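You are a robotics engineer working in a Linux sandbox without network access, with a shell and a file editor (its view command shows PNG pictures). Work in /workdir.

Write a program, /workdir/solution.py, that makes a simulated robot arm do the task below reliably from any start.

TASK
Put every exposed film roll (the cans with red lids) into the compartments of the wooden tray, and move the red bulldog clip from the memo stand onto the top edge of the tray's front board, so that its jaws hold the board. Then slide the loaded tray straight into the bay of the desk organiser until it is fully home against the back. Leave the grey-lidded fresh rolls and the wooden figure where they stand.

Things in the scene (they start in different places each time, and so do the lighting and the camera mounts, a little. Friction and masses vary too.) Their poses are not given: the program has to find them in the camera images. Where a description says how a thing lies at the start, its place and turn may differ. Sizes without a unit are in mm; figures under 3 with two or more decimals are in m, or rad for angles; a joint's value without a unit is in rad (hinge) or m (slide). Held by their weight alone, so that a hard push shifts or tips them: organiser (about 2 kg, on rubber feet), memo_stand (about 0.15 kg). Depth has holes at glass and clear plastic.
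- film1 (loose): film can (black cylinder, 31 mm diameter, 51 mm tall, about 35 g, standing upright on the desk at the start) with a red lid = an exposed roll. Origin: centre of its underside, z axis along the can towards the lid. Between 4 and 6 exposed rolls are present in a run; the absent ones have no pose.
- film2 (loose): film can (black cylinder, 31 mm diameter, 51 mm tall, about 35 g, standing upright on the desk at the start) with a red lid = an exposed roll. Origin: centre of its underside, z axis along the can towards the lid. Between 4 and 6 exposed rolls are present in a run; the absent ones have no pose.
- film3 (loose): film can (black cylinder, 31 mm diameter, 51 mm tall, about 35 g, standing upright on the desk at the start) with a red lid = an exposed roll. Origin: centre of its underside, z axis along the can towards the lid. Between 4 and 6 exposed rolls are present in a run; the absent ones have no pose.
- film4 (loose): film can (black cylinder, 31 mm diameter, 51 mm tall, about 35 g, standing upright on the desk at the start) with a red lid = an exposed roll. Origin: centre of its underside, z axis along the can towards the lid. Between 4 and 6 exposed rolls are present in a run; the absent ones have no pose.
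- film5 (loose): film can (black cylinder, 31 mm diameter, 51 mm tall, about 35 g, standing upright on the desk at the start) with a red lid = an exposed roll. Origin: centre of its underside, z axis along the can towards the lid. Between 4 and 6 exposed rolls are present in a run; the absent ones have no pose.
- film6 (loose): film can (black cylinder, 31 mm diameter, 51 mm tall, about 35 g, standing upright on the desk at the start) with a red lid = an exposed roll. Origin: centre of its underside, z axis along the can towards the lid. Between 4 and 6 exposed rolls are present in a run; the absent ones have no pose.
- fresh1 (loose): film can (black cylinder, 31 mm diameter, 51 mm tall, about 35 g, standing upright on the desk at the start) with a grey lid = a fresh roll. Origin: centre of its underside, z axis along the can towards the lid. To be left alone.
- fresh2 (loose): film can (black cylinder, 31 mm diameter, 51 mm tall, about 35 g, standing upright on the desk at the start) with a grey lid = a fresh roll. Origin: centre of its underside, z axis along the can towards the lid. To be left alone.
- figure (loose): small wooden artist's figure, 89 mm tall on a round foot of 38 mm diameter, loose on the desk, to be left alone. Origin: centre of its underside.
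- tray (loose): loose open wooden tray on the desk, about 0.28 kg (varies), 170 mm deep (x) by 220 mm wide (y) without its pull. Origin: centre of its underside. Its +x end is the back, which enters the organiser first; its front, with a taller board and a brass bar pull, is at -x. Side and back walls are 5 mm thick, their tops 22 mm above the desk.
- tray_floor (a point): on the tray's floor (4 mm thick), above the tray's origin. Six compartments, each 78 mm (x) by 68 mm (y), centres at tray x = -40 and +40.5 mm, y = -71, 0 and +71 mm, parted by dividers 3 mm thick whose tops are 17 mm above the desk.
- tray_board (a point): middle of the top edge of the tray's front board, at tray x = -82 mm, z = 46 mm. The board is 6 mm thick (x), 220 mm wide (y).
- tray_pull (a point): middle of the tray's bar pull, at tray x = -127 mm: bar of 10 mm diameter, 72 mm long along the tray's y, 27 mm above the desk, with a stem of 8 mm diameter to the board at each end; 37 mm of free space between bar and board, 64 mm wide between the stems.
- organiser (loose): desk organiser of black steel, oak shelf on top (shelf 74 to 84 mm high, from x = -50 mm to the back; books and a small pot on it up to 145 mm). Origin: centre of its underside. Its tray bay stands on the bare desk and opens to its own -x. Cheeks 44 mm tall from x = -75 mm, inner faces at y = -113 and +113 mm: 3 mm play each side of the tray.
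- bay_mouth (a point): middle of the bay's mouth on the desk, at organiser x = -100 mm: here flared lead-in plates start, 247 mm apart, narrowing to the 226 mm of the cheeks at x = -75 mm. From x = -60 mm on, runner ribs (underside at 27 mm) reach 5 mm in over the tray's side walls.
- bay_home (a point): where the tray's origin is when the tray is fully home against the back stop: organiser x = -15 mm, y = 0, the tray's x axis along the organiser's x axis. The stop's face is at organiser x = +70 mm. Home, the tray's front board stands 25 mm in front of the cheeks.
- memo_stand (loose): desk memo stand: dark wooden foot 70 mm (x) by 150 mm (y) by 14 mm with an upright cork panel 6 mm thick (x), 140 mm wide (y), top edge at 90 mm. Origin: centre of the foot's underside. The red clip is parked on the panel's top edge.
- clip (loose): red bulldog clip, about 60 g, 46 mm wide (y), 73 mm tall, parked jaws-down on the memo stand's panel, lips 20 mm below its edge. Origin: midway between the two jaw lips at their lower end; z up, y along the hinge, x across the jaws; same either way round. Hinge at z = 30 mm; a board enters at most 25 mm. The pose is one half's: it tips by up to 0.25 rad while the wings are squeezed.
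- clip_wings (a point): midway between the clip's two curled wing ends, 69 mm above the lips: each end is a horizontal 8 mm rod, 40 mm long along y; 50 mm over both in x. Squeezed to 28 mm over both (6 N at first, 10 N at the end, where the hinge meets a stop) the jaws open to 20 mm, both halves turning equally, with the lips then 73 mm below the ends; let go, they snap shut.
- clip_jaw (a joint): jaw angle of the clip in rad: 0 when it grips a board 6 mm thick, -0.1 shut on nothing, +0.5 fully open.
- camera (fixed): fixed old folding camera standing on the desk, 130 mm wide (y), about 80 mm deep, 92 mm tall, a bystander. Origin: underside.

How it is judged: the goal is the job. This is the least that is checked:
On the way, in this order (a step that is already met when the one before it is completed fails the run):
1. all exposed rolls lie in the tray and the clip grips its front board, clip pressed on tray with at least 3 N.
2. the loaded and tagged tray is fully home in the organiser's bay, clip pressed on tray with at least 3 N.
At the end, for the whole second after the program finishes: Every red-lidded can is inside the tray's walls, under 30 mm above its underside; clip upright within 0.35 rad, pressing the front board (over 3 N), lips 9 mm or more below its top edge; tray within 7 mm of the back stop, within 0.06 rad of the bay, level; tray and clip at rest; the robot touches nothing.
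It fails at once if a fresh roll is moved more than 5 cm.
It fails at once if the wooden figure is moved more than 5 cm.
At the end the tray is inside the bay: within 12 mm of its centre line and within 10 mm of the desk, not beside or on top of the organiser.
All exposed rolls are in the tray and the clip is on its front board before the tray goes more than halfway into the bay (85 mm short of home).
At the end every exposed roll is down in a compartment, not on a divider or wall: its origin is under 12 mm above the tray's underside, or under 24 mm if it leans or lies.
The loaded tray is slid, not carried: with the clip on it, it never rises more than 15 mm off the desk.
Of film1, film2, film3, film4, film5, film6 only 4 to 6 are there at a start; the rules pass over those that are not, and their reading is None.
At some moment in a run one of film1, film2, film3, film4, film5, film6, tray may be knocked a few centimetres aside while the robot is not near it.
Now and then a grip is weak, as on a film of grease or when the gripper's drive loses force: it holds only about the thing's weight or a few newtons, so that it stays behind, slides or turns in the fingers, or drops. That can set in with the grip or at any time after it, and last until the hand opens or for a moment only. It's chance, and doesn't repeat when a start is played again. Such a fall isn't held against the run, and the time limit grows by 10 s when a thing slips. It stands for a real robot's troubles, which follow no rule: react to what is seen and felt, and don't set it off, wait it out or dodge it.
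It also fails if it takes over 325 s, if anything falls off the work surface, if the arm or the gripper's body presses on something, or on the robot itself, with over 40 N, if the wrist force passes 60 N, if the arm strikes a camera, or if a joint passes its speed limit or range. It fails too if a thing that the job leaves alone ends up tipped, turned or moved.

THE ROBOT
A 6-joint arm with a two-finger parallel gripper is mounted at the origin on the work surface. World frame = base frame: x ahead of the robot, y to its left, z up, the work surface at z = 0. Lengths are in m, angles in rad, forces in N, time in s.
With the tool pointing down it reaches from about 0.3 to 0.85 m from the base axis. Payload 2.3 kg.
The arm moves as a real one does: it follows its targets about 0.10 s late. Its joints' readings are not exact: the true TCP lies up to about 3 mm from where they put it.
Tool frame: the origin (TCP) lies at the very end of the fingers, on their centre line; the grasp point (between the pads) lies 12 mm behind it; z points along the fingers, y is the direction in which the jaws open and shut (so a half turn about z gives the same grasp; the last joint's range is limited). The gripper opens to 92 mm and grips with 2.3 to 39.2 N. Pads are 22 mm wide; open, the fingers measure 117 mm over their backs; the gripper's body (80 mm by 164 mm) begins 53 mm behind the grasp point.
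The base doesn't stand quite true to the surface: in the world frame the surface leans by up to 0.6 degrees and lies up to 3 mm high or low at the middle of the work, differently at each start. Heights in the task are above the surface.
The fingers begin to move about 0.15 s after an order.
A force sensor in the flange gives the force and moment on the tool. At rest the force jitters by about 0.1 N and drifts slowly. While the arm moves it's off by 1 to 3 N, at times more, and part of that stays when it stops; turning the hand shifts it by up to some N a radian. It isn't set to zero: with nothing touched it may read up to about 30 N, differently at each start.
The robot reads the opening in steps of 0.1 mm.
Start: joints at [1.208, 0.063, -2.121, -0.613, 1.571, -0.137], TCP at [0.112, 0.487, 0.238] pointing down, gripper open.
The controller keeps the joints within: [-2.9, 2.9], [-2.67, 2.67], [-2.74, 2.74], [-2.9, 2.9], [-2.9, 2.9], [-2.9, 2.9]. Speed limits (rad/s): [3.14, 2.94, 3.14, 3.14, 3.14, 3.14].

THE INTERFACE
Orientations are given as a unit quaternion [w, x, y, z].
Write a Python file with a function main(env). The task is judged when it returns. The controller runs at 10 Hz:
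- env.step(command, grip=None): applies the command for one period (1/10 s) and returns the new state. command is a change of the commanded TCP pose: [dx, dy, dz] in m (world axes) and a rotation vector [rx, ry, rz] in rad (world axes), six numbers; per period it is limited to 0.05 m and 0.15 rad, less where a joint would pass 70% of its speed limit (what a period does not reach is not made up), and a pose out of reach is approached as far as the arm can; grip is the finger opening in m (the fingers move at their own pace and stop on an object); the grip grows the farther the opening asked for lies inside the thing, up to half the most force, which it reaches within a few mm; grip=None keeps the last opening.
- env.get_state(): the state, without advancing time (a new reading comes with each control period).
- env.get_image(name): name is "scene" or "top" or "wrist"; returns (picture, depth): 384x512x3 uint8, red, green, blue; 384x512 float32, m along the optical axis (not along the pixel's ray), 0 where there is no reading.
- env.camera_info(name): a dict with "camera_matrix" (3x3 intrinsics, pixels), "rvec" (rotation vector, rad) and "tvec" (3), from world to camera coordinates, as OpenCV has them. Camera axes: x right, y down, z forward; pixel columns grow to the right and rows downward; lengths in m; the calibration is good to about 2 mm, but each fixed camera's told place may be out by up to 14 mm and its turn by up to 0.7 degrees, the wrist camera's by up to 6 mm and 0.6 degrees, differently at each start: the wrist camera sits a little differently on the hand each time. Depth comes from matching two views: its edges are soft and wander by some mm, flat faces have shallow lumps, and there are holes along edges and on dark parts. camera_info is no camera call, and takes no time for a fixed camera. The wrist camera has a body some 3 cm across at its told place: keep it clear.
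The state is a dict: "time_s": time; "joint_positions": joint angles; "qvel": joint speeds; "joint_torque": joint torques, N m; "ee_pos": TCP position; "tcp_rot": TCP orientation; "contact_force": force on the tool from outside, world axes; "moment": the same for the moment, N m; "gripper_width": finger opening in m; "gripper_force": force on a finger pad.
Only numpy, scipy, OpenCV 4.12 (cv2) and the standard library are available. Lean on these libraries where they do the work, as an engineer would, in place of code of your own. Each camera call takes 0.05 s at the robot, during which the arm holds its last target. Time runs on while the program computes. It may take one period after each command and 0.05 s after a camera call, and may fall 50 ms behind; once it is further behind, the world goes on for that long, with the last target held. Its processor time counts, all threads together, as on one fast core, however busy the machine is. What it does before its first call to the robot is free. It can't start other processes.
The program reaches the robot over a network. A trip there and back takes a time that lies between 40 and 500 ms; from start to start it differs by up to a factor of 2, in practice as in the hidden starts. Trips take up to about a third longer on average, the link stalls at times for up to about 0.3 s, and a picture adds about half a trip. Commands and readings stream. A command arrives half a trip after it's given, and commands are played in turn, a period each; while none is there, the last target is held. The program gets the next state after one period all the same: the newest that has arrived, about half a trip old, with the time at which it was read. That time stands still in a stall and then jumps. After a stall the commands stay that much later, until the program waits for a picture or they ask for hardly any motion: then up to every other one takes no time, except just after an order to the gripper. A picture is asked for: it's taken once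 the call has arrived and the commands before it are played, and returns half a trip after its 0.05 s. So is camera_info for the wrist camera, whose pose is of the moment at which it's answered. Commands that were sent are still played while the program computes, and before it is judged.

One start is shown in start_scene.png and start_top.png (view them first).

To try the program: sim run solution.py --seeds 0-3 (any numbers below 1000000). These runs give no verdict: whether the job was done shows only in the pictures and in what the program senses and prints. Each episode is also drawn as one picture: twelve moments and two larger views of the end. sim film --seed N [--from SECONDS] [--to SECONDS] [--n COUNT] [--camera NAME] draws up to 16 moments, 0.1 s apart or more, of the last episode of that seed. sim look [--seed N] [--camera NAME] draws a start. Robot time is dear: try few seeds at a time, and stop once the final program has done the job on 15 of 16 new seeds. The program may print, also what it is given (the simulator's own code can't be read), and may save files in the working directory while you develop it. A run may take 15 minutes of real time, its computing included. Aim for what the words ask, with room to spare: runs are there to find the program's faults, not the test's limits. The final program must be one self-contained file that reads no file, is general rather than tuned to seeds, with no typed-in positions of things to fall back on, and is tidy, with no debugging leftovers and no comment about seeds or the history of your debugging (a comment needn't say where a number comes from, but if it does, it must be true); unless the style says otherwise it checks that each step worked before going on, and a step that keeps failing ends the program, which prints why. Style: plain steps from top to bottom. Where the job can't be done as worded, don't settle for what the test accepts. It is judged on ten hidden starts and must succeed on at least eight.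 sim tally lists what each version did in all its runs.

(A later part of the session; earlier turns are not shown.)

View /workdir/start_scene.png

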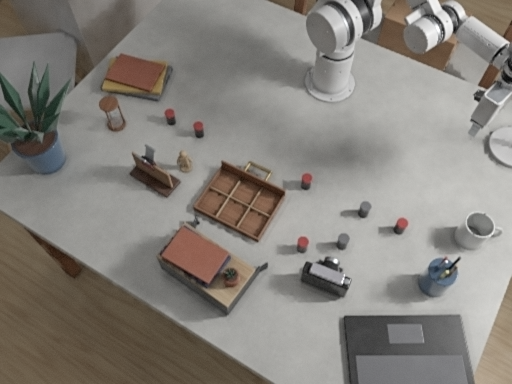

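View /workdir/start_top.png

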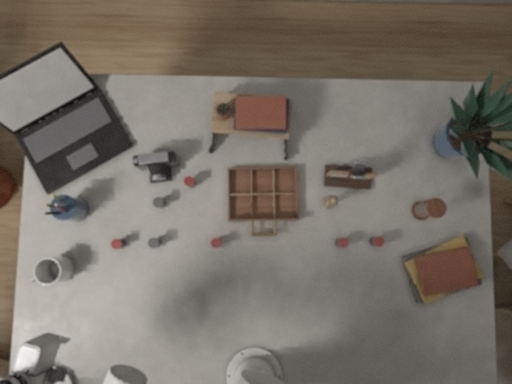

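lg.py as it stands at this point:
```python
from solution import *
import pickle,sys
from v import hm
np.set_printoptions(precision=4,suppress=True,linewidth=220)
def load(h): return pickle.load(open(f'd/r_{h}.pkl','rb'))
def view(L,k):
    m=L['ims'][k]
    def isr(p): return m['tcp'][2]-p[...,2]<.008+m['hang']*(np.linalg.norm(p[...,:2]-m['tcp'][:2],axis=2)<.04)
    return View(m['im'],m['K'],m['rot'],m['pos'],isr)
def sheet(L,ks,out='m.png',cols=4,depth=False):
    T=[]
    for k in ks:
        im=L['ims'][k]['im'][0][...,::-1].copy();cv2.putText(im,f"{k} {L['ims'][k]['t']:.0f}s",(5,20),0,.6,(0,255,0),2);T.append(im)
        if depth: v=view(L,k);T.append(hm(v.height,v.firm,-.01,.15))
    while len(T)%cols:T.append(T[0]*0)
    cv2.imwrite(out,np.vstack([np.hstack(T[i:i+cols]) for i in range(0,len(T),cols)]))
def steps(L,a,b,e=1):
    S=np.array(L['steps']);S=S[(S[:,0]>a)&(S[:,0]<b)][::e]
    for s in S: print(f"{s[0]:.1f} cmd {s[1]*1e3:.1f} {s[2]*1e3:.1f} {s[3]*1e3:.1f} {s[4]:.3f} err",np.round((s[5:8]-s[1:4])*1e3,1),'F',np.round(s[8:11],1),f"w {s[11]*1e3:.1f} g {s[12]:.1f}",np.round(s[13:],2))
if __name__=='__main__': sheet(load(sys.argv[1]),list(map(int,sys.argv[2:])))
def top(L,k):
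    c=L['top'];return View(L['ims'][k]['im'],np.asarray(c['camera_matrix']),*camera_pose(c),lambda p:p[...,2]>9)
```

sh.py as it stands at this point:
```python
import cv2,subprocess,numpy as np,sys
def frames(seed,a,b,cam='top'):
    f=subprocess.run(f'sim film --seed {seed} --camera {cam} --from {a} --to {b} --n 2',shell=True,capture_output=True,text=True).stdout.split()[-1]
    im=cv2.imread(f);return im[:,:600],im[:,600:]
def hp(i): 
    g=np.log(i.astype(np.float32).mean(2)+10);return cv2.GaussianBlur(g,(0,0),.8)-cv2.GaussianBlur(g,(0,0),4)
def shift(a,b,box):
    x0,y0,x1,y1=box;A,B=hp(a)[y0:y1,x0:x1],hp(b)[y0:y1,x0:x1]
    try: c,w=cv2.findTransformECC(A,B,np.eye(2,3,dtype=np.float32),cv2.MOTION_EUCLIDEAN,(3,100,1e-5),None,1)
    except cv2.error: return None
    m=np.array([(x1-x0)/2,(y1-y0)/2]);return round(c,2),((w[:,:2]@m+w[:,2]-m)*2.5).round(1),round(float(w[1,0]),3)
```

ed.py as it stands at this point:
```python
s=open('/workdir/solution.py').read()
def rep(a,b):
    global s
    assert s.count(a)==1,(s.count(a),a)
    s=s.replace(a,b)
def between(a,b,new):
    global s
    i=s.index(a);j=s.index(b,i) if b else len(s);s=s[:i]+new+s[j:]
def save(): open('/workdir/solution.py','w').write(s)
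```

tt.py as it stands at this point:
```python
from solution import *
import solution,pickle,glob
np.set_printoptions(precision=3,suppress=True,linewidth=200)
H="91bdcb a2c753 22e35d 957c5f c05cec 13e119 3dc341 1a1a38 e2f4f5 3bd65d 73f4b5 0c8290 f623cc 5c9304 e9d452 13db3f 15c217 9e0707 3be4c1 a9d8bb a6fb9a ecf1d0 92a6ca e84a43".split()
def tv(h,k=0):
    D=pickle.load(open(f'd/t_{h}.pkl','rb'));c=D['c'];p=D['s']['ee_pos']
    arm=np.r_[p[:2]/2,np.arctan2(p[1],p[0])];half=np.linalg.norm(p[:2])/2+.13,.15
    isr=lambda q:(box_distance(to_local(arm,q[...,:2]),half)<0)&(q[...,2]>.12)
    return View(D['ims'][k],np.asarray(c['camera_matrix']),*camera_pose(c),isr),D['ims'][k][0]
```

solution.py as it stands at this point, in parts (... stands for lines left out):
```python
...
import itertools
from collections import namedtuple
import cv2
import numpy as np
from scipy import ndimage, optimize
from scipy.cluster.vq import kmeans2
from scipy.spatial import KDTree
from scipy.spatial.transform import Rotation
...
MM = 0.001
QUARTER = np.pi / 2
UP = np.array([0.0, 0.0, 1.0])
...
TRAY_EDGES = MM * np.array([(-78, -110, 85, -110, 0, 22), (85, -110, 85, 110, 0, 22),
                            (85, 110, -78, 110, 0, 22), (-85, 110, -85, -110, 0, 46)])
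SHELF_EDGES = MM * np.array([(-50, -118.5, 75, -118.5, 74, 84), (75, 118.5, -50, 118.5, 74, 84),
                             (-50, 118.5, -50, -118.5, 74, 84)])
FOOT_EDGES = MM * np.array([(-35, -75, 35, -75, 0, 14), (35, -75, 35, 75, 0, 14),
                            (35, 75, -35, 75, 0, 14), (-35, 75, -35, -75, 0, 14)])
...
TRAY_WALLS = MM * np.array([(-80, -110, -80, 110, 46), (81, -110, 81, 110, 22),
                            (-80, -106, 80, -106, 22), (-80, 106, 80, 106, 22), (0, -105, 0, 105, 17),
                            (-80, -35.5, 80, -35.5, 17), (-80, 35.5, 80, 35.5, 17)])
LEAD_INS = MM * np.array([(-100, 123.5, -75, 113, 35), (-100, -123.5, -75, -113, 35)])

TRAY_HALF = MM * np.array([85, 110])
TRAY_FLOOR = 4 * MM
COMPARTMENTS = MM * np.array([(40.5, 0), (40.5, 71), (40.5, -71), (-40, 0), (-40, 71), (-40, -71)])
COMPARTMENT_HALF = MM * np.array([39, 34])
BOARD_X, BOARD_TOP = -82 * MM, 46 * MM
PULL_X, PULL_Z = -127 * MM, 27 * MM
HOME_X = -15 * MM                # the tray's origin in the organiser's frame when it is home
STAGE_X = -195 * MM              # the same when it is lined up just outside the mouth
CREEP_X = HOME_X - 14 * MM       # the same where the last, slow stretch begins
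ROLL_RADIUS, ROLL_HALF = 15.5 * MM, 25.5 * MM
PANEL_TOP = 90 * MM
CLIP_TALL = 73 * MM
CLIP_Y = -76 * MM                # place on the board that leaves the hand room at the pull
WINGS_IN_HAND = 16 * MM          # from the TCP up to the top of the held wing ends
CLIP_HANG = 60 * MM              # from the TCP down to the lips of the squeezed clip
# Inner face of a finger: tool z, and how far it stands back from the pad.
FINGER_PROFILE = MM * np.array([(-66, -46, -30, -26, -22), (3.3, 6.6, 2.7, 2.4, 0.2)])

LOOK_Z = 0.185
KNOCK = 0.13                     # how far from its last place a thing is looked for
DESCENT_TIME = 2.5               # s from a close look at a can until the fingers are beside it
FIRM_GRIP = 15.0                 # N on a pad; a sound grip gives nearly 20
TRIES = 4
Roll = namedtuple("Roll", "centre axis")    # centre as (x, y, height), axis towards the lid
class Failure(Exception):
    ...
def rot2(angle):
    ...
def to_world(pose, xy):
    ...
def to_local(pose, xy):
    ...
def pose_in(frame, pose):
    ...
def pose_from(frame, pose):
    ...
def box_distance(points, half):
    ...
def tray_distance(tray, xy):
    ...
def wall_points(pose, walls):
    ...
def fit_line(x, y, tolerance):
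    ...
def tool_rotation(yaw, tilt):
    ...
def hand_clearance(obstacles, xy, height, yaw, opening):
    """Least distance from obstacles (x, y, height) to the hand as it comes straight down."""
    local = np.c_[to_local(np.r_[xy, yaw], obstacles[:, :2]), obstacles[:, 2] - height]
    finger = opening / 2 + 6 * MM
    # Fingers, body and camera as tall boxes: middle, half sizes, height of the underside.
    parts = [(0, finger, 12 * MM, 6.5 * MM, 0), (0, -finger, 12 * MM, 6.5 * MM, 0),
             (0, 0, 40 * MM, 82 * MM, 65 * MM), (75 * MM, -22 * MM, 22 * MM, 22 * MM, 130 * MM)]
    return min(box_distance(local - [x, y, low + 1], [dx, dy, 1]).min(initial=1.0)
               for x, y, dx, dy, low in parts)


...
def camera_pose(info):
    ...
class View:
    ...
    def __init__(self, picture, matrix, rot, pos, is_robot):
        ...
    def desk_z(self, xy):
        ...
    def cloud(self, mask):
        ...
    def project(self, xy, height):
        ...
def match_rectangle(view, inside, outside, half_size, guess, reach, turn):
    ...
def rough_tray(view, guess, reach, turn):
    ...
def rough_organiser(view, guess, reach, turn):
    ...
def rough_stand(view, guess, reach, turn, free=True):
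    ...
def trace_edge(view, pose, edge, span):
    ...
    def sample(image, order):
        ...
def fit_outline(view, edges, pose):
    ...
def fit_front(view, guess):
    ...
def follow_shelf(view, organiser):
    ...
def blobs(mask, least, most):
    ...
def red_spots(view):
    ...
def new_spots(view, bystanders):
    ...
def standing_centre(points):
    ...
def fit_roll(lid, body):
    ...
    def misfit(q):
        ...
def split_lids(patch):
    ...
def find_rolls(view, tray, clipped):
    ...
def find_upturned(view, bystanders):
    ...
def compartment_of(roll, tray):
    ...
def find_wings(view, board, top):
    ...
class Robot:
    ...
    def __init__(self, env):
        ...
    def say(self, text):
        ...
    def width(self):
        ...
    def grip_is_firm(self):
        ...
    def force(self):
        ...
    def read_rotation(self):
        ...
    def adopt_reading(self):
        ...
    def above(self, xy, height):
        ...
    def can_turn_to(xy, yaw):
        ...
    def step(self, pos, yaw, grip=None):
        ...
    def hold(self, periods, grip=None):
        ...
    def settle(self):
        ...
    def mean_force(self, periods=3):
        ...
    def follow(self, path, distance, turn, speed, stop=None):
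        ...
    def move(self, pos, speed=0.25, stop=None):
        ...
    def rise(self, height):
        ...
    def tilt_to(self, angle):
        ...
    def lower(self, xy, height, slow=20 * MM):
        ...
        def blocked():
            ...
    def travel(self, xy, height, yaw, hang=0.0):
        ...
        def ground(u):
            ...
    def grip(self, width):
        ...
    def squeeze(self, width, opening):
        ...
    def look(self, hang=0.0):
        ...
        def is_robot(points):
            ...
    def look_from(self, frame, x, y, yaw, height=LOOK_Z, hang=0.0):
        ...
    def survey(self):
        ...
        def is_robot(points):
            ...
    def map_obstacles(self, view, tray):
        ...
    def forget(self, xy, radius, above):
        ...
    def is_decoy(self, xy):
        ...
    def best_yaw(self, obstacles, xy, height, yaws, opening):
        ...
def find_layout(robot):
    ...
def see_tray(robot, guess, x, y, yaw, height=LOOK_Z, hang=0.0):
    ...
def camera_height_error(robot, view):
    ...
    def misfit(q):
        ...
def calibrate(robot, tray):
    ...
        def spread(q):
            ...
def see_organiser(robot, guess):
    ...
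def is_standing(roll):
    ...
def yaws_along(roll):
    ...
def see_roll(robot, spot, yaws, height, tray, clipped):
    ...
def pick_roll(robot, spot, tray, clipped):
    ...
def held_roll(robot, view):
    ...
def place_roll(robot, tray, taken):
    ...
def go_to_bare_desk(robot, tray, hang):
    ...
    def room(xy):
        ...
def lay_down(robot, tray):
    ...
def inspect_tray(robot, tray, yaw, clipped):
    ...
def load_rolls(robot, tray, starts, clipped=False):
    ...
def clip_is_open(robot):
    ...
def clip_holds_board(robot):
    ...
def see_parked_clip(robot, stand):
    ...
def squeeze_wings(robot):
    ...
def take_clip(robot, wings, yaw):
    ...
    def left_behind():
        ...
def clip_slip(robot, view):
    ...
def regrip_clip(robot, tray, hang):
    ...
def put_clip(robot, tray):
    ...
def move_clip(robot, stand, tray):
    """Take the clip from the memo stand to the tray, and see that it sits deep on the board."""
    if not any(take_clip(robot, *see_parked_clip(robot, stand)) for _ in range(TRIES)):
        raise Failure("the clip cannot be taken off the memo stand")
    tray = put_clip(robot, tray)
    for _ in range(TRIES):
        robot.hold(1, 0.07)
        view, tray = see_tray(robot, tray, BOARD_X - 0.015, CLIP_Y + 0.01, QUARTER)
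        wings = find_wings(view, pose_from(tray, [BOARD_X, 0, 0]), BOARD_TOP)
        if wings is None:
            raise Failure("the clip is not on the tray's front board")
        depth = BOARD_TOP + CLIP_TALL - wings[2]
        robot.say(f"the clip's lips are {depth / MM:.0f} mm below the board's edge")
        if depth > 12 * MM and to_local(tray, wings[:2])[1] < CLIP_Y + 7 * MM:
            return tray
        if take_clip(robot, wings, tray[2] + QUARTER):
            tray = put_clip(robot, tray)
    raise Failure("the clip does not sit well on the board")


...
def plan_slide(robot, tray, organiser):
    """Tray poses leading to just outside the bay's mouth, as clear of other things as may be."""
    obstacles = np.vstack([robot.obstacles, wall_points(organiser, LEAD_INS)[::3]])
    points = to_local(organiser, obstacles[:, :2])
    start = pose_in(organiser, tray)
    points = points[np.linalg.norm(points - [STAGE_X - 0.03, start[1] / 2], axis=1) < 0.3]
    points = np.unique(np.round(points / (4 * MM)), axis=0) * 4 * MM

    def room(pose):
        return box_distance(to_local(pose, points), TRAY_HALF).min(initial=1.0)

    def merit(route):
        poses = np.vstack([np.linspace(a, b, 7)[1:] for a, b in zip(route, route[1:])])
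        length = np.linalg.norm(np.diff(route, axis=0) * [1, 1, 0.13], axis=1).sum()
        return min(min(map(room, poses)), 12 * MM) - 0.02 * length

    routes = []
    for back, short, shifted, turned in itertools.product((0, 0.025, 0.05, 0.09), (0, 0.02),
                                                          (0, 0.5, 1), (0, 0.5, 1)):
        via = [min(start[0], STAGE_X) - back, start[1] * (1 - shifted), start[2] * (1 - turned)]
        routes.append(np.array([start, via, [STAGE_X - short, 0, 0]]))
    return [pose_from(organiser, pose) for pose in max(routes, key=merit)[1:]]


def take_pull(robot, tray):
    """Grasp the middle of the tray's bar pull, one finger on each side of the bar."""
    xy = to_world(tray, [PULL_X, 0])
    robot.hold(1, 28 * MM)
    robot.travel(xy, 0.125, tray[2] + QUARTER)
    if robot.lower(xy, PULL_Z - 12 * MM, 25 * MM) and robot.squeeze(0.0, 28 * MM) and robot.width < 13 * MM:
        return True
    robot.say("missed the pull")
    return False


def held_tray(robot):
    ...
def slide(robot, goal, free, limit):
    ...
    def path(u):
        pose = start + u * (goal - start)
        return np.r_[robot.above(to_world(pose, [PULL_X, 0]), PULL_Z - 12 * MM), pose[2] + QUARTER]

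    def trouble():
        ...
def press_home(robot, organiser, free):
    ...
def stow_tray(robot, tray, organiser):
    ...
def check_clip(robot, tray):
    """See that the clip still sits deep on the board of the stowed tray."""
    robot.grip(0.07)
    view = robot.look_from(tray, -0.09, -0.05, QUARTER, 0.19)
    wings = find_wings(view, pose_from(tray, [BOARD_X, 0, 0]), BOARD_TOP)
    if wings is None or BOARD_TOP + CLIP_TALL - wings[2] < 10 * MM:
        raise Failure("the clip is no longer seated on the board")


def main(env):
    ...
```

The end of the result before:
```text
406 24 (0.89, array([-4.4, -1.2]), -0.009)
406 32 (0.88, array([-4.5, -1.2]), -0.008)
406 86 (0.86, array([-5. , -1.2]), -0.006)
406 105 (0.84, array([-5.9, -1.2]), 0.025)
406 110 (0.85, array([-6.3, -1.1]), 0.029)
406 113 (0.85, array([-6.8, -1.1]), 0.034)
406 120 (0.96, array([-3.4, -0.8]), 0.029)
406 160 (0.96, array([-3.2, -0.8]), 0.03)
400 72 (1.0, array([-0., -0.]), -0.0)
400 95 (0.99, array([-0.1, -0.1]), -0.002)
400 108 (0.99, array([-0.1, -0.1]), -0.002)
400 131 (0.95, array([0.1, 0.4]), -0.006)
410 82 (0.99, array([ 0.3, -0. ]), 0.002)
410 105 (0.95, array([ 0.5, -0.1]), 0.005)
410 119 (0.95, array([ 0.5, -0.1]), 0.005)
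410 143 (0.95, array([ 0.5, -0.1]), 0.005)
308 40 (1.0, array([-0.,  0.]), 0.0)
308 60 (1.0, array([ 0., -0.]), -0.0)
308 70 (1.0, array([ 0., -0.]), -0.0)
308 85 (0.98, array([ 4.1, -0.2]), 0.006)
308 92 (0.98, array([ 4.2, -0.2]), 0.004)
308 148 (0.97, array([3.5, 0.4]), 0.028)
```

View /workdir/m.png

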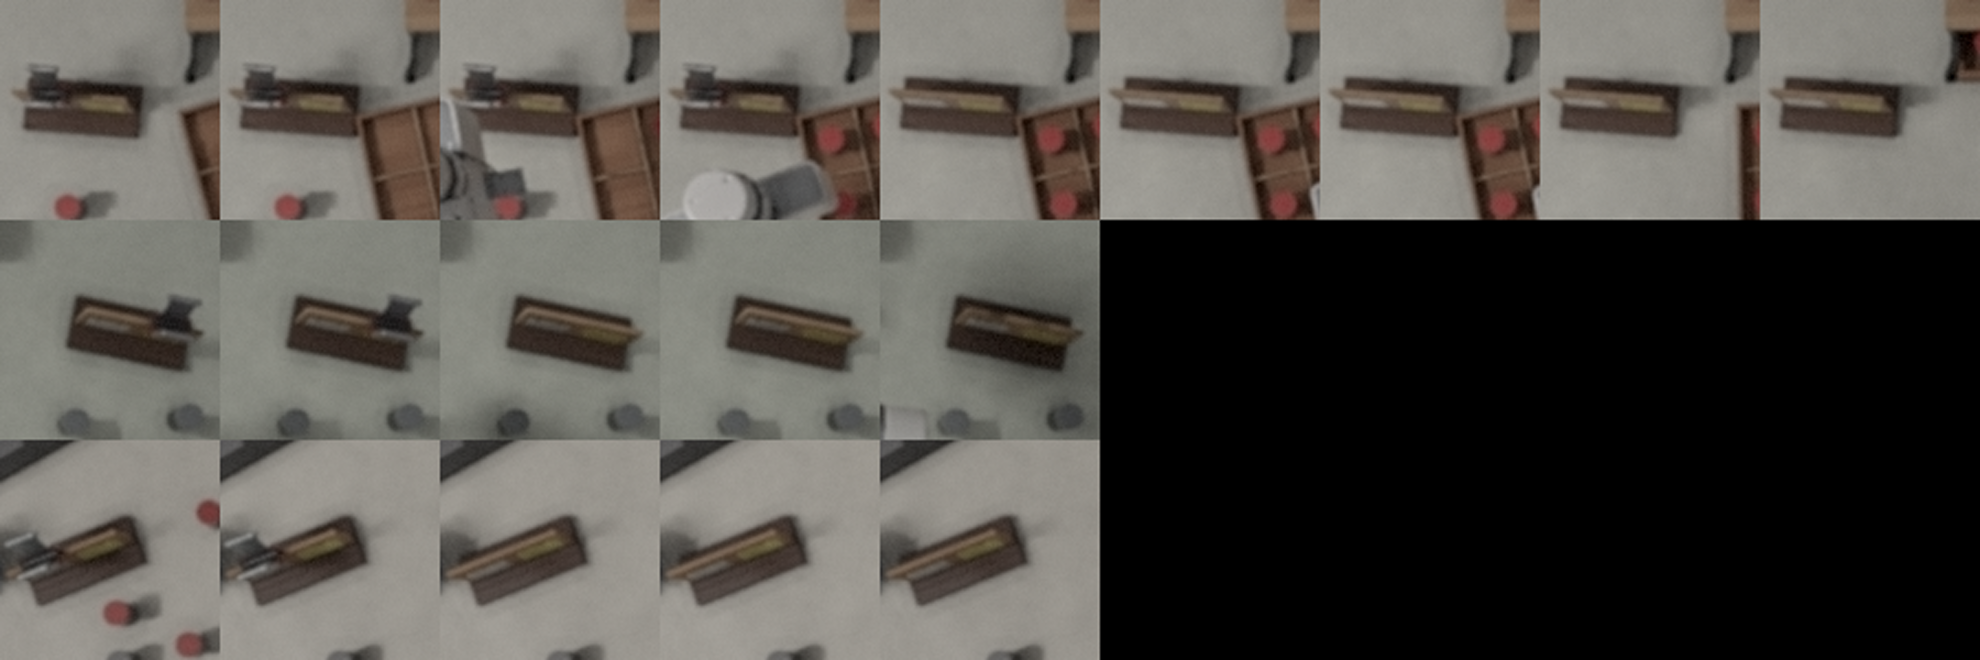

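```bash
cd /workdir && python3 - <<'E'
from lg import *
L=load('f623cc');m=L['ims'][16];v=view(L,16)
P=(v.points[v.depth>0]-m['tcp'])@m['trot']
b=P[(P[:,2]<-.05)]
for z in np.arange(-.13,-.05,.01):
    q=b[(b[:,2]>z)&(b[:,2]<z+.01)]
    if len(q)>20: print(round(z,3),len(q),np.percentile(q[:,0],[1,50,99]),np.percentile(q[:,1],[1,99]))
print('eye',(m['pos']-m['tcp'])@m['trot'])
S=np.array(L['steps']);steps(L,76.3,80.2,2)
# what best_yaw saw
roll=find_rolls(v,None,False)[0]
around=v.cloud(v.valid&v.firm&(v.height>8*MM));around=around[np.linalg.norm(around[:,:2]-roll.centre[:2],axis=1)>.022]
for y in (1.4,1.663,1.92): print(y,hand_clearance(around,roll.centre[:2],.033,y,.058))
E
sim film --seed 308 --camera top --from 77.4 --to 79.4 --n 2; sim film --seed 308 --camera scene --from 77.4 --to 79.4 --n 2
python3 - <<'E'
from sh import *
T=[]
for cam,(x,y) in (('top',(500,235)),('scene',(160,135))):
    R=[]
    for t in ((75.5,76.2),(77.4,79.4)): R+=frames(308,*t,cam)
    T.append(np.hstack([r[y-60:y+60,x-60:x+60] for r in R]))
cv2.imwrite('m.png',cv2.resize(np.vstack(T),None,fx=4,fy=4,interpolation=cv2.INTER_CUBIC))
E
```

View /workdir/m.png

```text
-0.11 15539 [0.0222 0.0233 0.0244] [-0.0186  0.0694]
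-0.1 17605 [0.0222 0.0233 0.0243] [-0.0248  0.0739]
-0.09 4989 [0.0191 0.0231 0.0241] [-0.0307  0.0765]
-0.08 3324 [0.0138 0.0187 0.0197] [-0.0406  0.0654]
-0.07 583 [0.0047 0.0114 0.0174] [-0.0469  0.0922]
-0.06 926 [-0.0006  0.0105  0.0116] [-0.0325  0.0619]
eye [ 0.0701  0.0259 -0.1523]
76.3 cmd 502.7 -447.3 141.3 1.663 err [-1.6 -0.6  1.9] F [ -1.4 -20.7  -3.8] w 58.0 g 0.0 [0.13 0.13 0.79]
76.5 cmd 502.7 -447.3 119.6 1.663 err [-0.3 -1.  21.5] F [ -0.2 -21.2  -4. ] w 58.0 g 0.0 [0.14 0.15 0.8 ]
76.7 cmd 502.7 -447.3 79.5 1.663 err [ 1.4 -2.2 43.7] F [  1.1 -21.4  -4.2] w 58.0 g 0.0 [0.14 0.15 0.81]
76.9 cmd 502.7 -447.3 57.9 1.663 err [-0.1 -0.4 22.1] F [ -0.2 -21.7  -2.5] w 58.0 g 0.0 [0.13 0.15 0.81]
77.1 cmd 502.7 -447.3 57.9 1.663 err [-1.1  0.6 -1.5] F [ -0.  -21.6  -3.6] w 58.0 g 0.0 [0.13 0.14 0.8 ]
77.3 cmd 502.7 -447.3 57.9 1.663 err [ 0.4 -0.8  1.6] F [  0.2 -20.8  -4.6] w 58.0 g 0.0 [0.16 0.14 0.8 ]
77.5 cmd 502.7 -447.3 57.9 1.663 err [ 0.6 -0.8  2.1] F [  0.3 -21.3  -3.9] w 58.0 g 0.0 [0.16 0.15 0.81]
77.7 cmd 502.7 -447.3 57.1 1.663 err [ 0.4 -0.6  2. ] F [ -0.5 -21.4  -3.9] w 58.0 g 0.0 [0.14 0.13 0.81]
77.9 cmd 502.7 -447.3 51.7 1.663 err [ 0.3 -0.5  6. ] F [ -0.2 -21.4  -4.3] w 58.0 g 0.0 [0.13 0.14 0.82]
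78.1 cmd 502.7 -447.3 43.9 1.663 err [ 0.2 -0.3  8.1] F [ -0.9 -20.5  -4.9] w 58.0 g 0.0 [0.13 0.13 0.78]
78.3 cmd 502.7 -447.3 36.9 1.663 err [-0.1  0.   7. ] F [ -0.1 -21.5  -3.6] w 58.0 g 0.0 [0.12 0.14 0.8 ]
78.5 cmd 502.7 -447.3 33.9 1.663 err [-0.4  0.4  2.6] F [  0.3 -20.5  -3.3] w 58.0 g 0.0 [0.12 0.13 0.8 ]
78.7 cmd 502.7 -447.3 33.9 1.663 err [-0.3  0.2 -0.2] F [  0.2 -20.8  -3.8] w 58.0 g 0.0 [0.16 0.16 0.78]
78.9 cmd 502.7 -447.3 33.9 1.663 err [ 0.  -0.1  0.1] F [  0.8 -20.7  -3.7] w 58.0 g 0.0 [0.17 0.14 0.79]
79.1 cmd 502.7 -447.3 33.9 1.663 err [ 0.1 -0.2  0.1] F [  0.5 -20.9  -3.3] w 45.9 g 0.0 [0.16 0.14 0.81]
79.3 cmd 502.7 -447.3 33.9 1.663 err [ 0.1 -0.2  0.2] F [  0.3 -20.9  -3.4] w 30.6 g 19.6 [0.15 0.15 0.79]
79.5 cmd 502.7 -447.3 33.9 1.663 err [ 0.1 -0.2  0.2] F [  0.6 -21.   -3.7] w 30.6 g 19.6 [0.16 0.13 0.79]
79.7 cmd 502.7 -447.3 53.9 1.663 err [  0.1  -0.3 -19.4] F [ -0.  -21.1  -2.6] w 30.6 g 19.6 [0.1  0.15 0.8 ]
79.9 cmd 502.7 -447.3 73.9 1.663 err [  0.3  -0.5 -20.5] F [ -0.6 -22.2  -4. ] w 30.6 g 19.6 [0.09 0.14 0.81]
80.0 cmd 502.7 -447.3 94.0 1.663 err [  1.3  -1.6 -23.1] F [  0.  -20.5  -5.2] w 30.6 g 19.6 [0.12 0.13 0.78]
1.4 0.004894645279825936
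1.663 0.009011801289505295
1.92 0.008494249497338478
picture: /workdir/pics/part_51_308.png
picture: /workdir/pics/part_52_308.png
```

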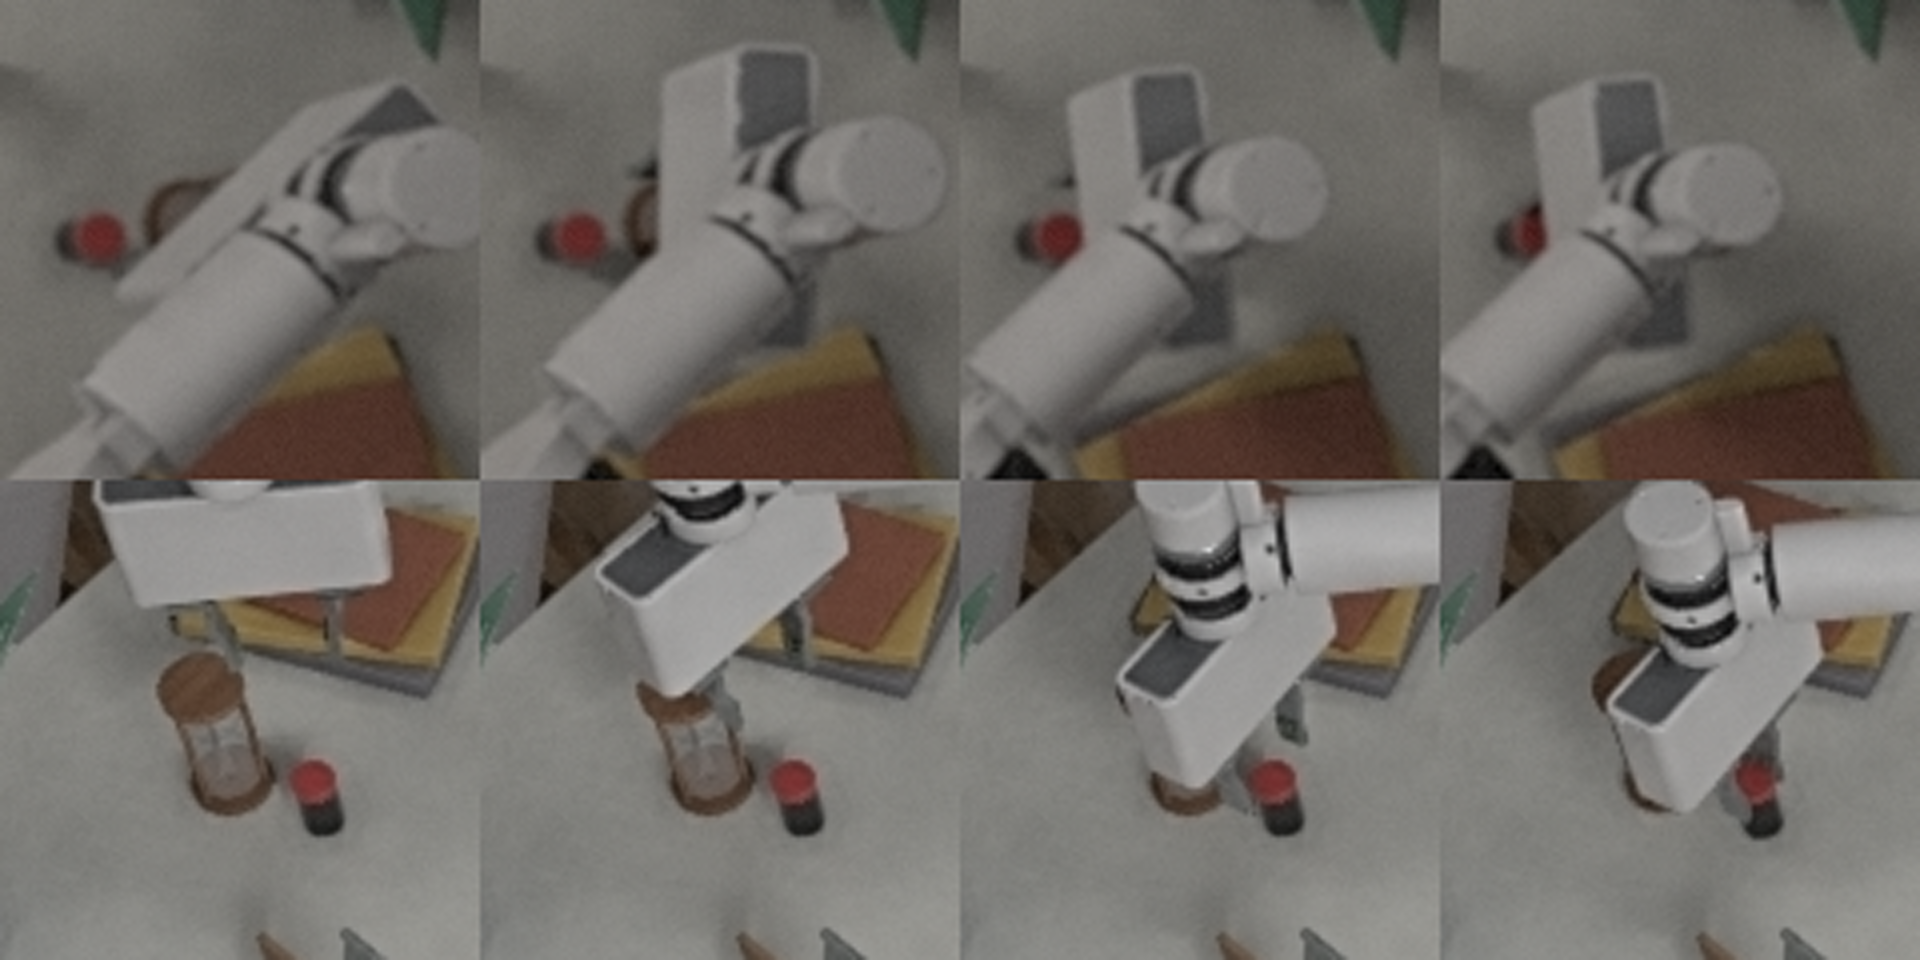

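```bash
cd /workdir && cat > hs.py <<'E'
from solution import *
import pickle
def main(env):
    r=Robot(env);out=[]
    r.travel(np.array([.42,.1]),.22,0.0)
    for yaw in (-.8,-2.3,.8,2.3):
        r.travel(np.array([.42,.1]),.22,yaw);r.settle()
        for n in ('scene','top'): out.append((n,env.camera_info(n),env.get_image(n),env.get_state()))
    pickle.dump(out,open('/workdir/d/hand.pkl','wb'))
E
{ cat solution.py; tail -n +2 hs.py; } > dev.py; sim run dev.py --seeds 308 | head -3
python3 - <<'E'
from lg import *
D=pickle.load(open('d/hand.pkl','rb'));T=[];PP=[]
for n,c,(im,d),s in D:
    if n!='scene': continue
    rot,pos=camera_pose(c);v,u=np.indices(d.shape);K=np.asarray(c['camera_matrix'])
    P=(np.dstack([u,v,np.ones_like(u)])@(rot@np.linalg.inv(K)).T)*d[...,None]+pos
    R=Rotation.from_quat(s['tcp_rot'],scalar_first=True).as_matrix();Q=(P-s['ee_pos'])@R
    j=cv2.morphologyEx(d,cv2.MORPH_GRADIENT,np.ones((3,3)))
    m=(d>0)&(j<.02)&(abs(Q[...,0])<.1)&(abs(Q[...,1])<.12)&(Q[...,2]>-.17)&(Q[...,2]<.02)
    q=Q[m];px=(K@(rot.T@(s['ee_pos']+[0,0,.09]-pos)));px=(px[:2]/px[2]).astype(int)
    a=cv2.resize(im[max(px[1]-50,0):px[1]+50,px[0]-50:px[0]+50,::-1],(480,480),interpolation=cv2.INTER_CUBIC)
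    row=[a]
    for i,k in ((0,2),(0,1)):
        b=np.full((480,480,3),255,np.uint8)
        for g in range(0,480,40): b[g,:]=b[:,g]=220
        b[240,:]=b[:,240]=150
        for p in q: cv2.circle(b,(int(240+p[i]*2000),int(240+(p[k]+(.08 if k==2 else 0))*2000)),1,(int(-p[2]*1500),0,255-int(-p[2]*1500)),-1)
        row.append(b)
    T.append(np.hstack(row))
cv2.imwrite('m.png',np.vstack(T))
E
```

View /workdir/m.png

```text
seed 308: ran (15.17 s)
  peaks (forces smoothed over 0.04 s; joint_speed as a share of its limit): {'wrist_N': 0.44, 'joint_speed': 0.41}
seed 308 drawn, picture: /workdir/pics/film_85_308.png
```

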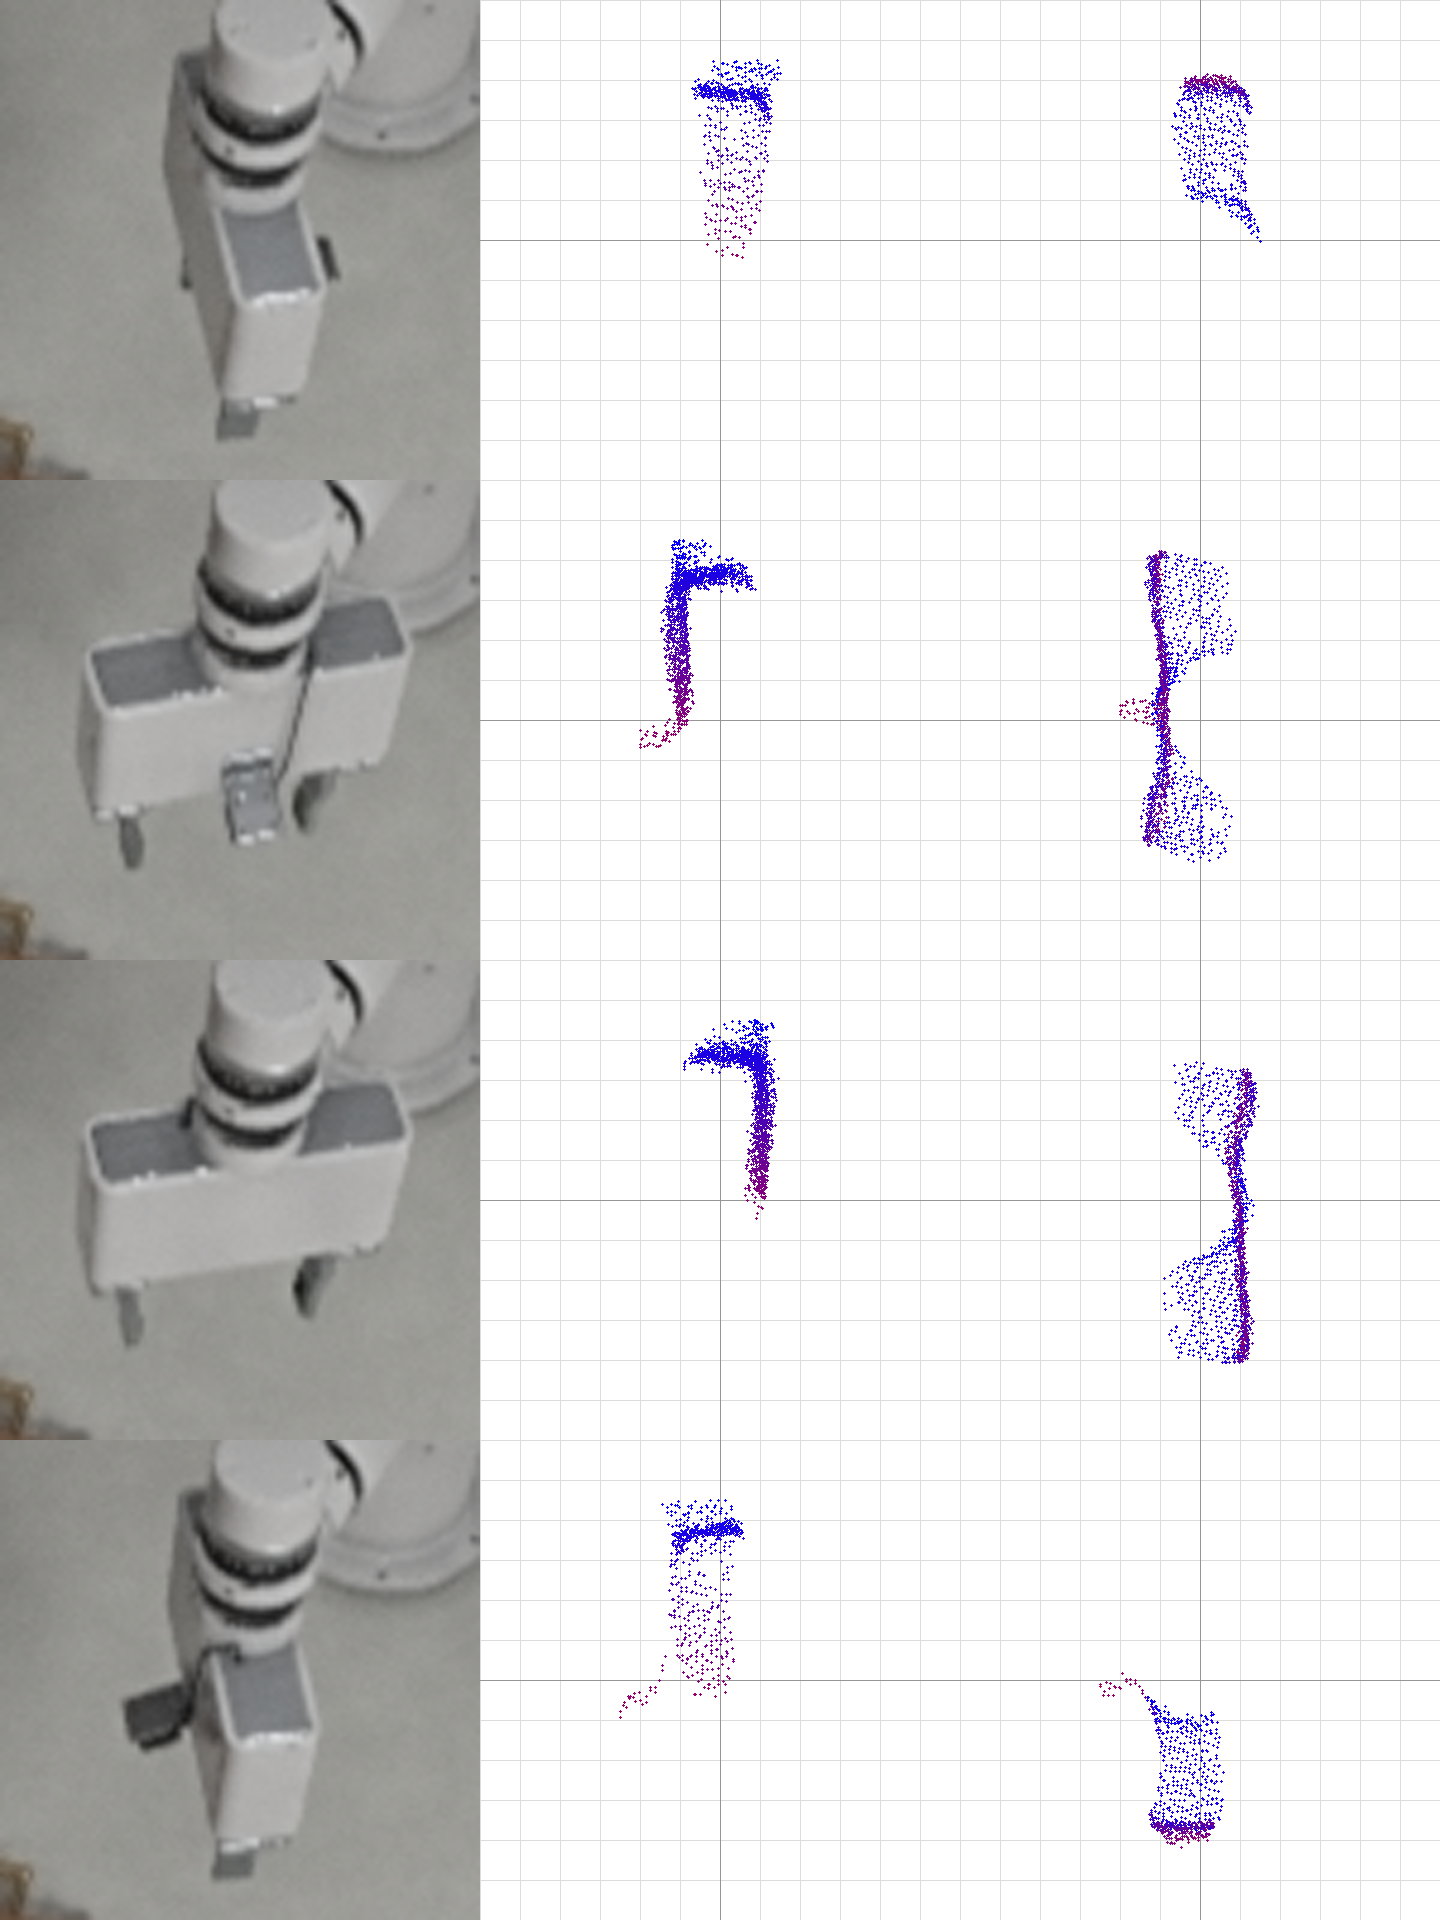

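```bash
cd /workdir && python3 - <<'E'
from lg import *
for h in '13e119 91bdcb a2c753 3bd65d f623cc 92a6ca'.split():
    L=load(h);n=len(L['ims']);o=[]
    for k in range(n-4,n):
        m=L['ims'][k];v=view(L,k);y=m['yaw']-QUARTER
        off=[(BOARD_X-.015,CLIP_Y+.01),(-.07,0),(-.075,-.02),(-.09,-.05)][k-n+4]
        g=pose_from(np.r_[m['tcp'][:2],y],[-off[0],-off[1],0]);t=fit_outline(v,TRAY_EDGES,g) if k<n-2 else fit_front(v,g) if k==n-2 else t
        w=find_wings(v,pose_from(t,[BOARD_X,0,0]),BOARD_TOP)
        o.append(None if w is None else (np.r_[to_local(t,w[:2]),w[2]]*1e3).round(1))
    print(h,o)
E
```

```text
13e119 [array([-81.2, -76.3, 101.9]), None, None, array([-83. , -77.2, 101.7])]
91bdcb [array([-83.1, -74. , 102.3]), None, None, array([-83.4, -75.7, 102.3])]
a2c753 [array([-82.4, -74.7, 101.2]), None, None, array([-84.2, -76.1, 101.2])]
3bd65d [array([-81.8, -75.7, 102.1]), None, None, array([-83.5, -76.3, 102.2])]
f623cc [array([-82.7, -74.7, 102.1]), None, None, array([-83.8, -76.5, 102. ])]
92a6ca [array([-82. , -74.8, 101.3]), None, None, array([-84.1, -77.1, 101.3])]
```

```bash
cd /workdir && python3 - <<'E'
from ed import *
rep("CLIP_Y = -76 * MM ","CLIP_Y = -82 * MM ")
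rep('''    # Fingers, body and camera as tall boxes: middle, half sizes, height of the underside.
''','''    # Fingers, body and camera as tall boxes: middle, half sizes, height of the underside.
    # The body lies off centre, for a bracket stands out on the side away from the camera.
''')
rep("(0, 0, 40 * MM, 82 * MM, 65 * MM)","(-17 * MM, 0, 41 * MM, 82 * MM, 63 * MM)")
rep("CLIP_Y + 7 * MM","CLIP_Y + 5 * MM")
rep("robot.look_from(tray, -0.09, -0.05, QUARTER, 0.19)","robot.look_from(tray, -0.09, CLIP_Y + 0.026, QUARTER, 0.19)")
between('''    obstacles = np.vstack([robot.obstacles, wall_points(organiser, LEAD_INS)[::3]])''','''    routes = []
''','''    obstacles = np.vstack([robot.obstacles, wall_points(organiser, LEAD_INS)[::3]])
    points = np.c_[to_local(organiser, obstacles[:, :2]), obstacles[:, 2]]
    start = pose_in(organiser, tray)
    points = points[np.linalg.norm(points[:, :2] - [STAGE_X - 0.06, start[1] / 2], axis=1) < 0.33]
    behind = points[points[:, 0] < STAGE_X]

    def room(pose):
        """The tray's and the hand's distance from other things."""
        return (box_distance(to_local(pose, points[:, :2]), TRAY_HALF).min(initial=1.0),
                hand_clearance(behind, to_world(pose, [PULL_X, 0]), PULL_GRIP_Z, pose[2] + QUARTER, 28 * MM))

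    def merit(route):
        poses = np.vstack([np.linspace(a, b, 7)[1:] for a, b in zip(route, route[1:])])
        length = np.linalg.norm(np.diff(route, axis=0) * [1, 1, 0.13], axis=1).sum()
        return np.min([room(pose) for pose in poses], axis=0, initial=12 * MM).sum() - 0.02 * length

''')
rep('''PULL_X, PULL_Z = -127 * MM, 27 * MM
''','''PULL_X, PULL_Z = -127 * MM, 27 * MM
PULL_GRIP_Z = PULL_Z - 12 * MM   # height of the TCP when the pads are on the bar
''')
rep("robot.lower(xy, PULL_Z - 12 * MM, 25 * MM)","robot.lower(xy, PULL_GRIP_Z, 25 * MM)")
rep("[PULL_X, 0]), PULL_Z - 12 * MM)","[PULL_X, 0]), PULL_GRIP_Z)")
save()
E
grep -n -A30 "^def plan_slide" solution.py
python3 - <<'E'
from tt import *
import old,time
class R: pass
for h in H:
    v,_=tv(h);a=np.array([.55,0,0]);tray=rough_tray(v,a,.35,1.2);org=rough_organiser(v,a,.4,1.2)
    r=R();Robot.map_obstacles(r,v,tray);sp=red_spots(v)
    r.obstacles=r.obstacles[KDTree(sp).query(r.obstacles[:,:2])[0]>.032]
    t=time.process_time();n=plan_slide(r,tray,org);t=time.process_time()-t;o=old.plan_slide(r,tray,org)
    hc=min(hand_clearance(r.obstacles,to_world(p,[PULL_X,0]),.015,p[2]+QUARTER,.028) for a,b in zip([tray]+n,n) for p in np.linspace(a,b,8))
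    print(h,round(t,2),round(hc,3),'same' if np.allclose(n,o) else ([pose_in(org,p) for p in n],[pose_in(org,p) for p in o]))
E
python3 - <<'E'
import glob
from sh import *
for s in range(400,416):
    im=cv2.imread(sorted(glob.glob(f'pics/part_[12][0-9]_{s}.png'))[0 if s!=405 else 1]);a,b=im[:,:600],im[:,600:]
    f=a.astype(int);m=((f[...,0]-f[...,2])>18);m[:,160:]=0;m[:200]=0;m[290:]=0
    y,x=np.median(np.argwhere(m),axis=0).astype(int)
    m=((f[...,2]-f[...,0])>25);m[:,:500]=0;m[:,560:]=0;m[:200]=0;m[262:]=0
    y2,x2=np.median(np.argwhere(m),axis=0).astype(int)
    print(s,'pens',shift(a,b,(x-28,y-20,x+10,y+20)),'glass',shift(a,b,(x2-10,y2-18,x2+25,y2+18)))
E
```

```text
1039:def plan_slide(robot, tray, organiser):
1040-    """Tray poses leading to just outside the bay's mouth, as clear of other things as may be."""
1041-    obstacles = np.vstack([robot.obstacles, wall_points(organiser, LEAD_INS)[::3]])
1042-    points = np.c_[to_local(organiser, obstacles[:, :2]), obstacles[:, 2]]
1043-    start = pose_in(organiser, tray)
1044-    points = points[np.linalg.norm(points[:, :2] - [STAGE_X - 0.06, start[1] / 2], axis=1) < 0.33]
1045-    behind = points[points[:, 0] < STAGE_X]
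1046-
1047-    def room(pose):
1048-        """The tray's and the hand's distance from other things."""
1049-        return (box_distance(to_local(pose, points[:, :2]), TRAY_HALF).min(initial=1.0),
1050-                hand_clearance(behind, to_world(pose, [PULL_X, 0]), PULL_GRIP_Z, pose[2] + QUARTER, 28 * MM))
1051-
1052-    def merit(route):
1053-        poses = np.vstack([np.linspace(a, b, 7)[1:] for a, b in zip(route, route[1:])])
1054-        length = np.linalg.norm(np.diff(route, axis=0) * [1, 1, 0.13], axis=1).sum()
1055-        return np.min([room(pose) for pose in poses], axis=0, initial=12 * MM).sum() - 0.02 * length
1056-
1057-    routes = []
1058-    for back, short, shifted, turned in itertools.product((0, 0.025, 0.05, 0.09), (0, 0.02),
1059-                                                          (0, 0.5, 1), (0, 0.5, 1)):
1060-        via = [min(start[0], STAGE_X) - back, start[1] * (1 - shifted), start[2] * (1 - turned)]
1061-        routes.append(np.array([start, via, [STAGE_X - short, 0, 0]]))
1062-    return [pose_from(organiser, pose) for pose in max(routes, key=merit)[1:]]
1063-
1064-
1065-def take_pull(robot, tray):
1066-    """Grasp the middle of the tray's bar pull, one finger on each side of the bar."""
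1067-    xy = to_world(tray, [PULL_X, 0])
1068-    robot.hold(1, 28 * MM)
1069-    robot.travel(xy, 0.125, tray[2] + QUARTER)
91bdcb 0.63 0.012 same
a2c753 0.48 0.039 same
22e35d 0.45 0.014 same
957c5f 0.48 0.017 same
c05cec 0.35 0.016 same
13e119 0.54 0.012 same
3dc341 0.38 0.031 same
1a1a38 0.57 0.038 same
e2f4f5 0.49 0.023 same
3bd65d 0.55 0.019 same
73f4b5 0.75 0.011 same
0c8290 0.56 0.013 same
f623cc 0.57 0.014 same
5c9304 0.62 0.01 ([array([-0.221, -0.014, -0.15 ]), array([-0.215,  0.   ,  0.   ])], [array([-0.196, -0.014, -0.3  ]), array([-0.215,  0.   ,  0.   ])])
e9d452 0.54 0.015 same
13db3f 0.4 0.01 same
15c217 0.37 0.009 ([array([-0.207,  0.026,  0.15 ]), array([-0.195,  0.   ,  0.   ])], [array([-0.207,  0.026,  0.15 ]), array([-0.215, -0.   ,  0.   ])])
9e0707 0.44 0.019 same
3be4c1 0.56 0.012 same
a9d8bb 0.6 0.013 ([array([-0.208, -0.   ,  0.125]), array([-0.215,  0.   ,  0.   ])], [array([-0.208, -0.001,  0.25 ]), array([-0.215,  0.   ,  0.   ])])
a6fb9a 0.4 0.015 same
ecf1d0 0.34 0.012 same
92a6ca 0.59 0.012 same
e84a43 0.33 0.011 same
400 pens None glass (0.99, array([0.1, 0.1]), 0.013)
401 pens None glass (0.99, array([0. , 0.2]), 0.01)
402 pens (1.0, array([ 0.1, -0. ]), -0.0) glass (0.98, array([-0.4,  0.4]), 0.015)
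403 pens None glass (0.99, array([ 0.2, -0.3]), -0.015)
404 pens None glass (0.99, array([-0.1, -0. ]), 0.004)
405 pens (1.0, array([-0., -0.]), -0.001) glass (1.0, array([ 0. , -0.1]), -0.01)
406 pens None glass (0.98, array([ 0.1, -0. ]), -0.004)
407 pens None glass (0.98, array([-0.1,  0.6]), 0.037)
408 pens (0.99, array([0.1, 0.1]), 0.004) glass (0.98, array([-0., -0.]), -0.014)
409 pens None glass (0.98, array([ 0.2, -0.4]), -0.017)
410 pens (1.0, array([0., 0.]), -0.001) glass (0.99, array([ 0.2, -0.1]), 0.002)
411 pens (1.0, array([0., 0.]), -0.0) glass (1.0, array([-0. ,  0.1]), 0.004)
412 pens (1.0, array([-0.1,  0. ]), 0.001) glass (0.93, array([-0.6, -0.5]), 0.018)
413 pens (1.0, array([0.1, 0. ]), 0.0) glass (1.0, array([-0.1,  0.1]), 0.003)
414 pens (1.0, array([0.1, 0. ]), 0.0) glass (1.0, array([-0.2, -0.1]), -0.002)
415 pens (1.0, array([-0.,  0.]), 0.002) glass (0.97, array([ 0.5, -0.4]), -0.019)
numpy/_core/fromnumeric.py:3860: RuntimeWarning: Mean of empty slice.
  return _methods._mean(a, axis=axis, dtype=dtype,
numpy/_core/_methods.py:136: RuntimeWarning: invalid value encountered in divide
  ret = um.true_divide(
<stdin>:6: RuntimeWarning: invalid value encountered in cast
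<stdin>:9: RuntimeWarning: overflow encountered in scalar subtract
```

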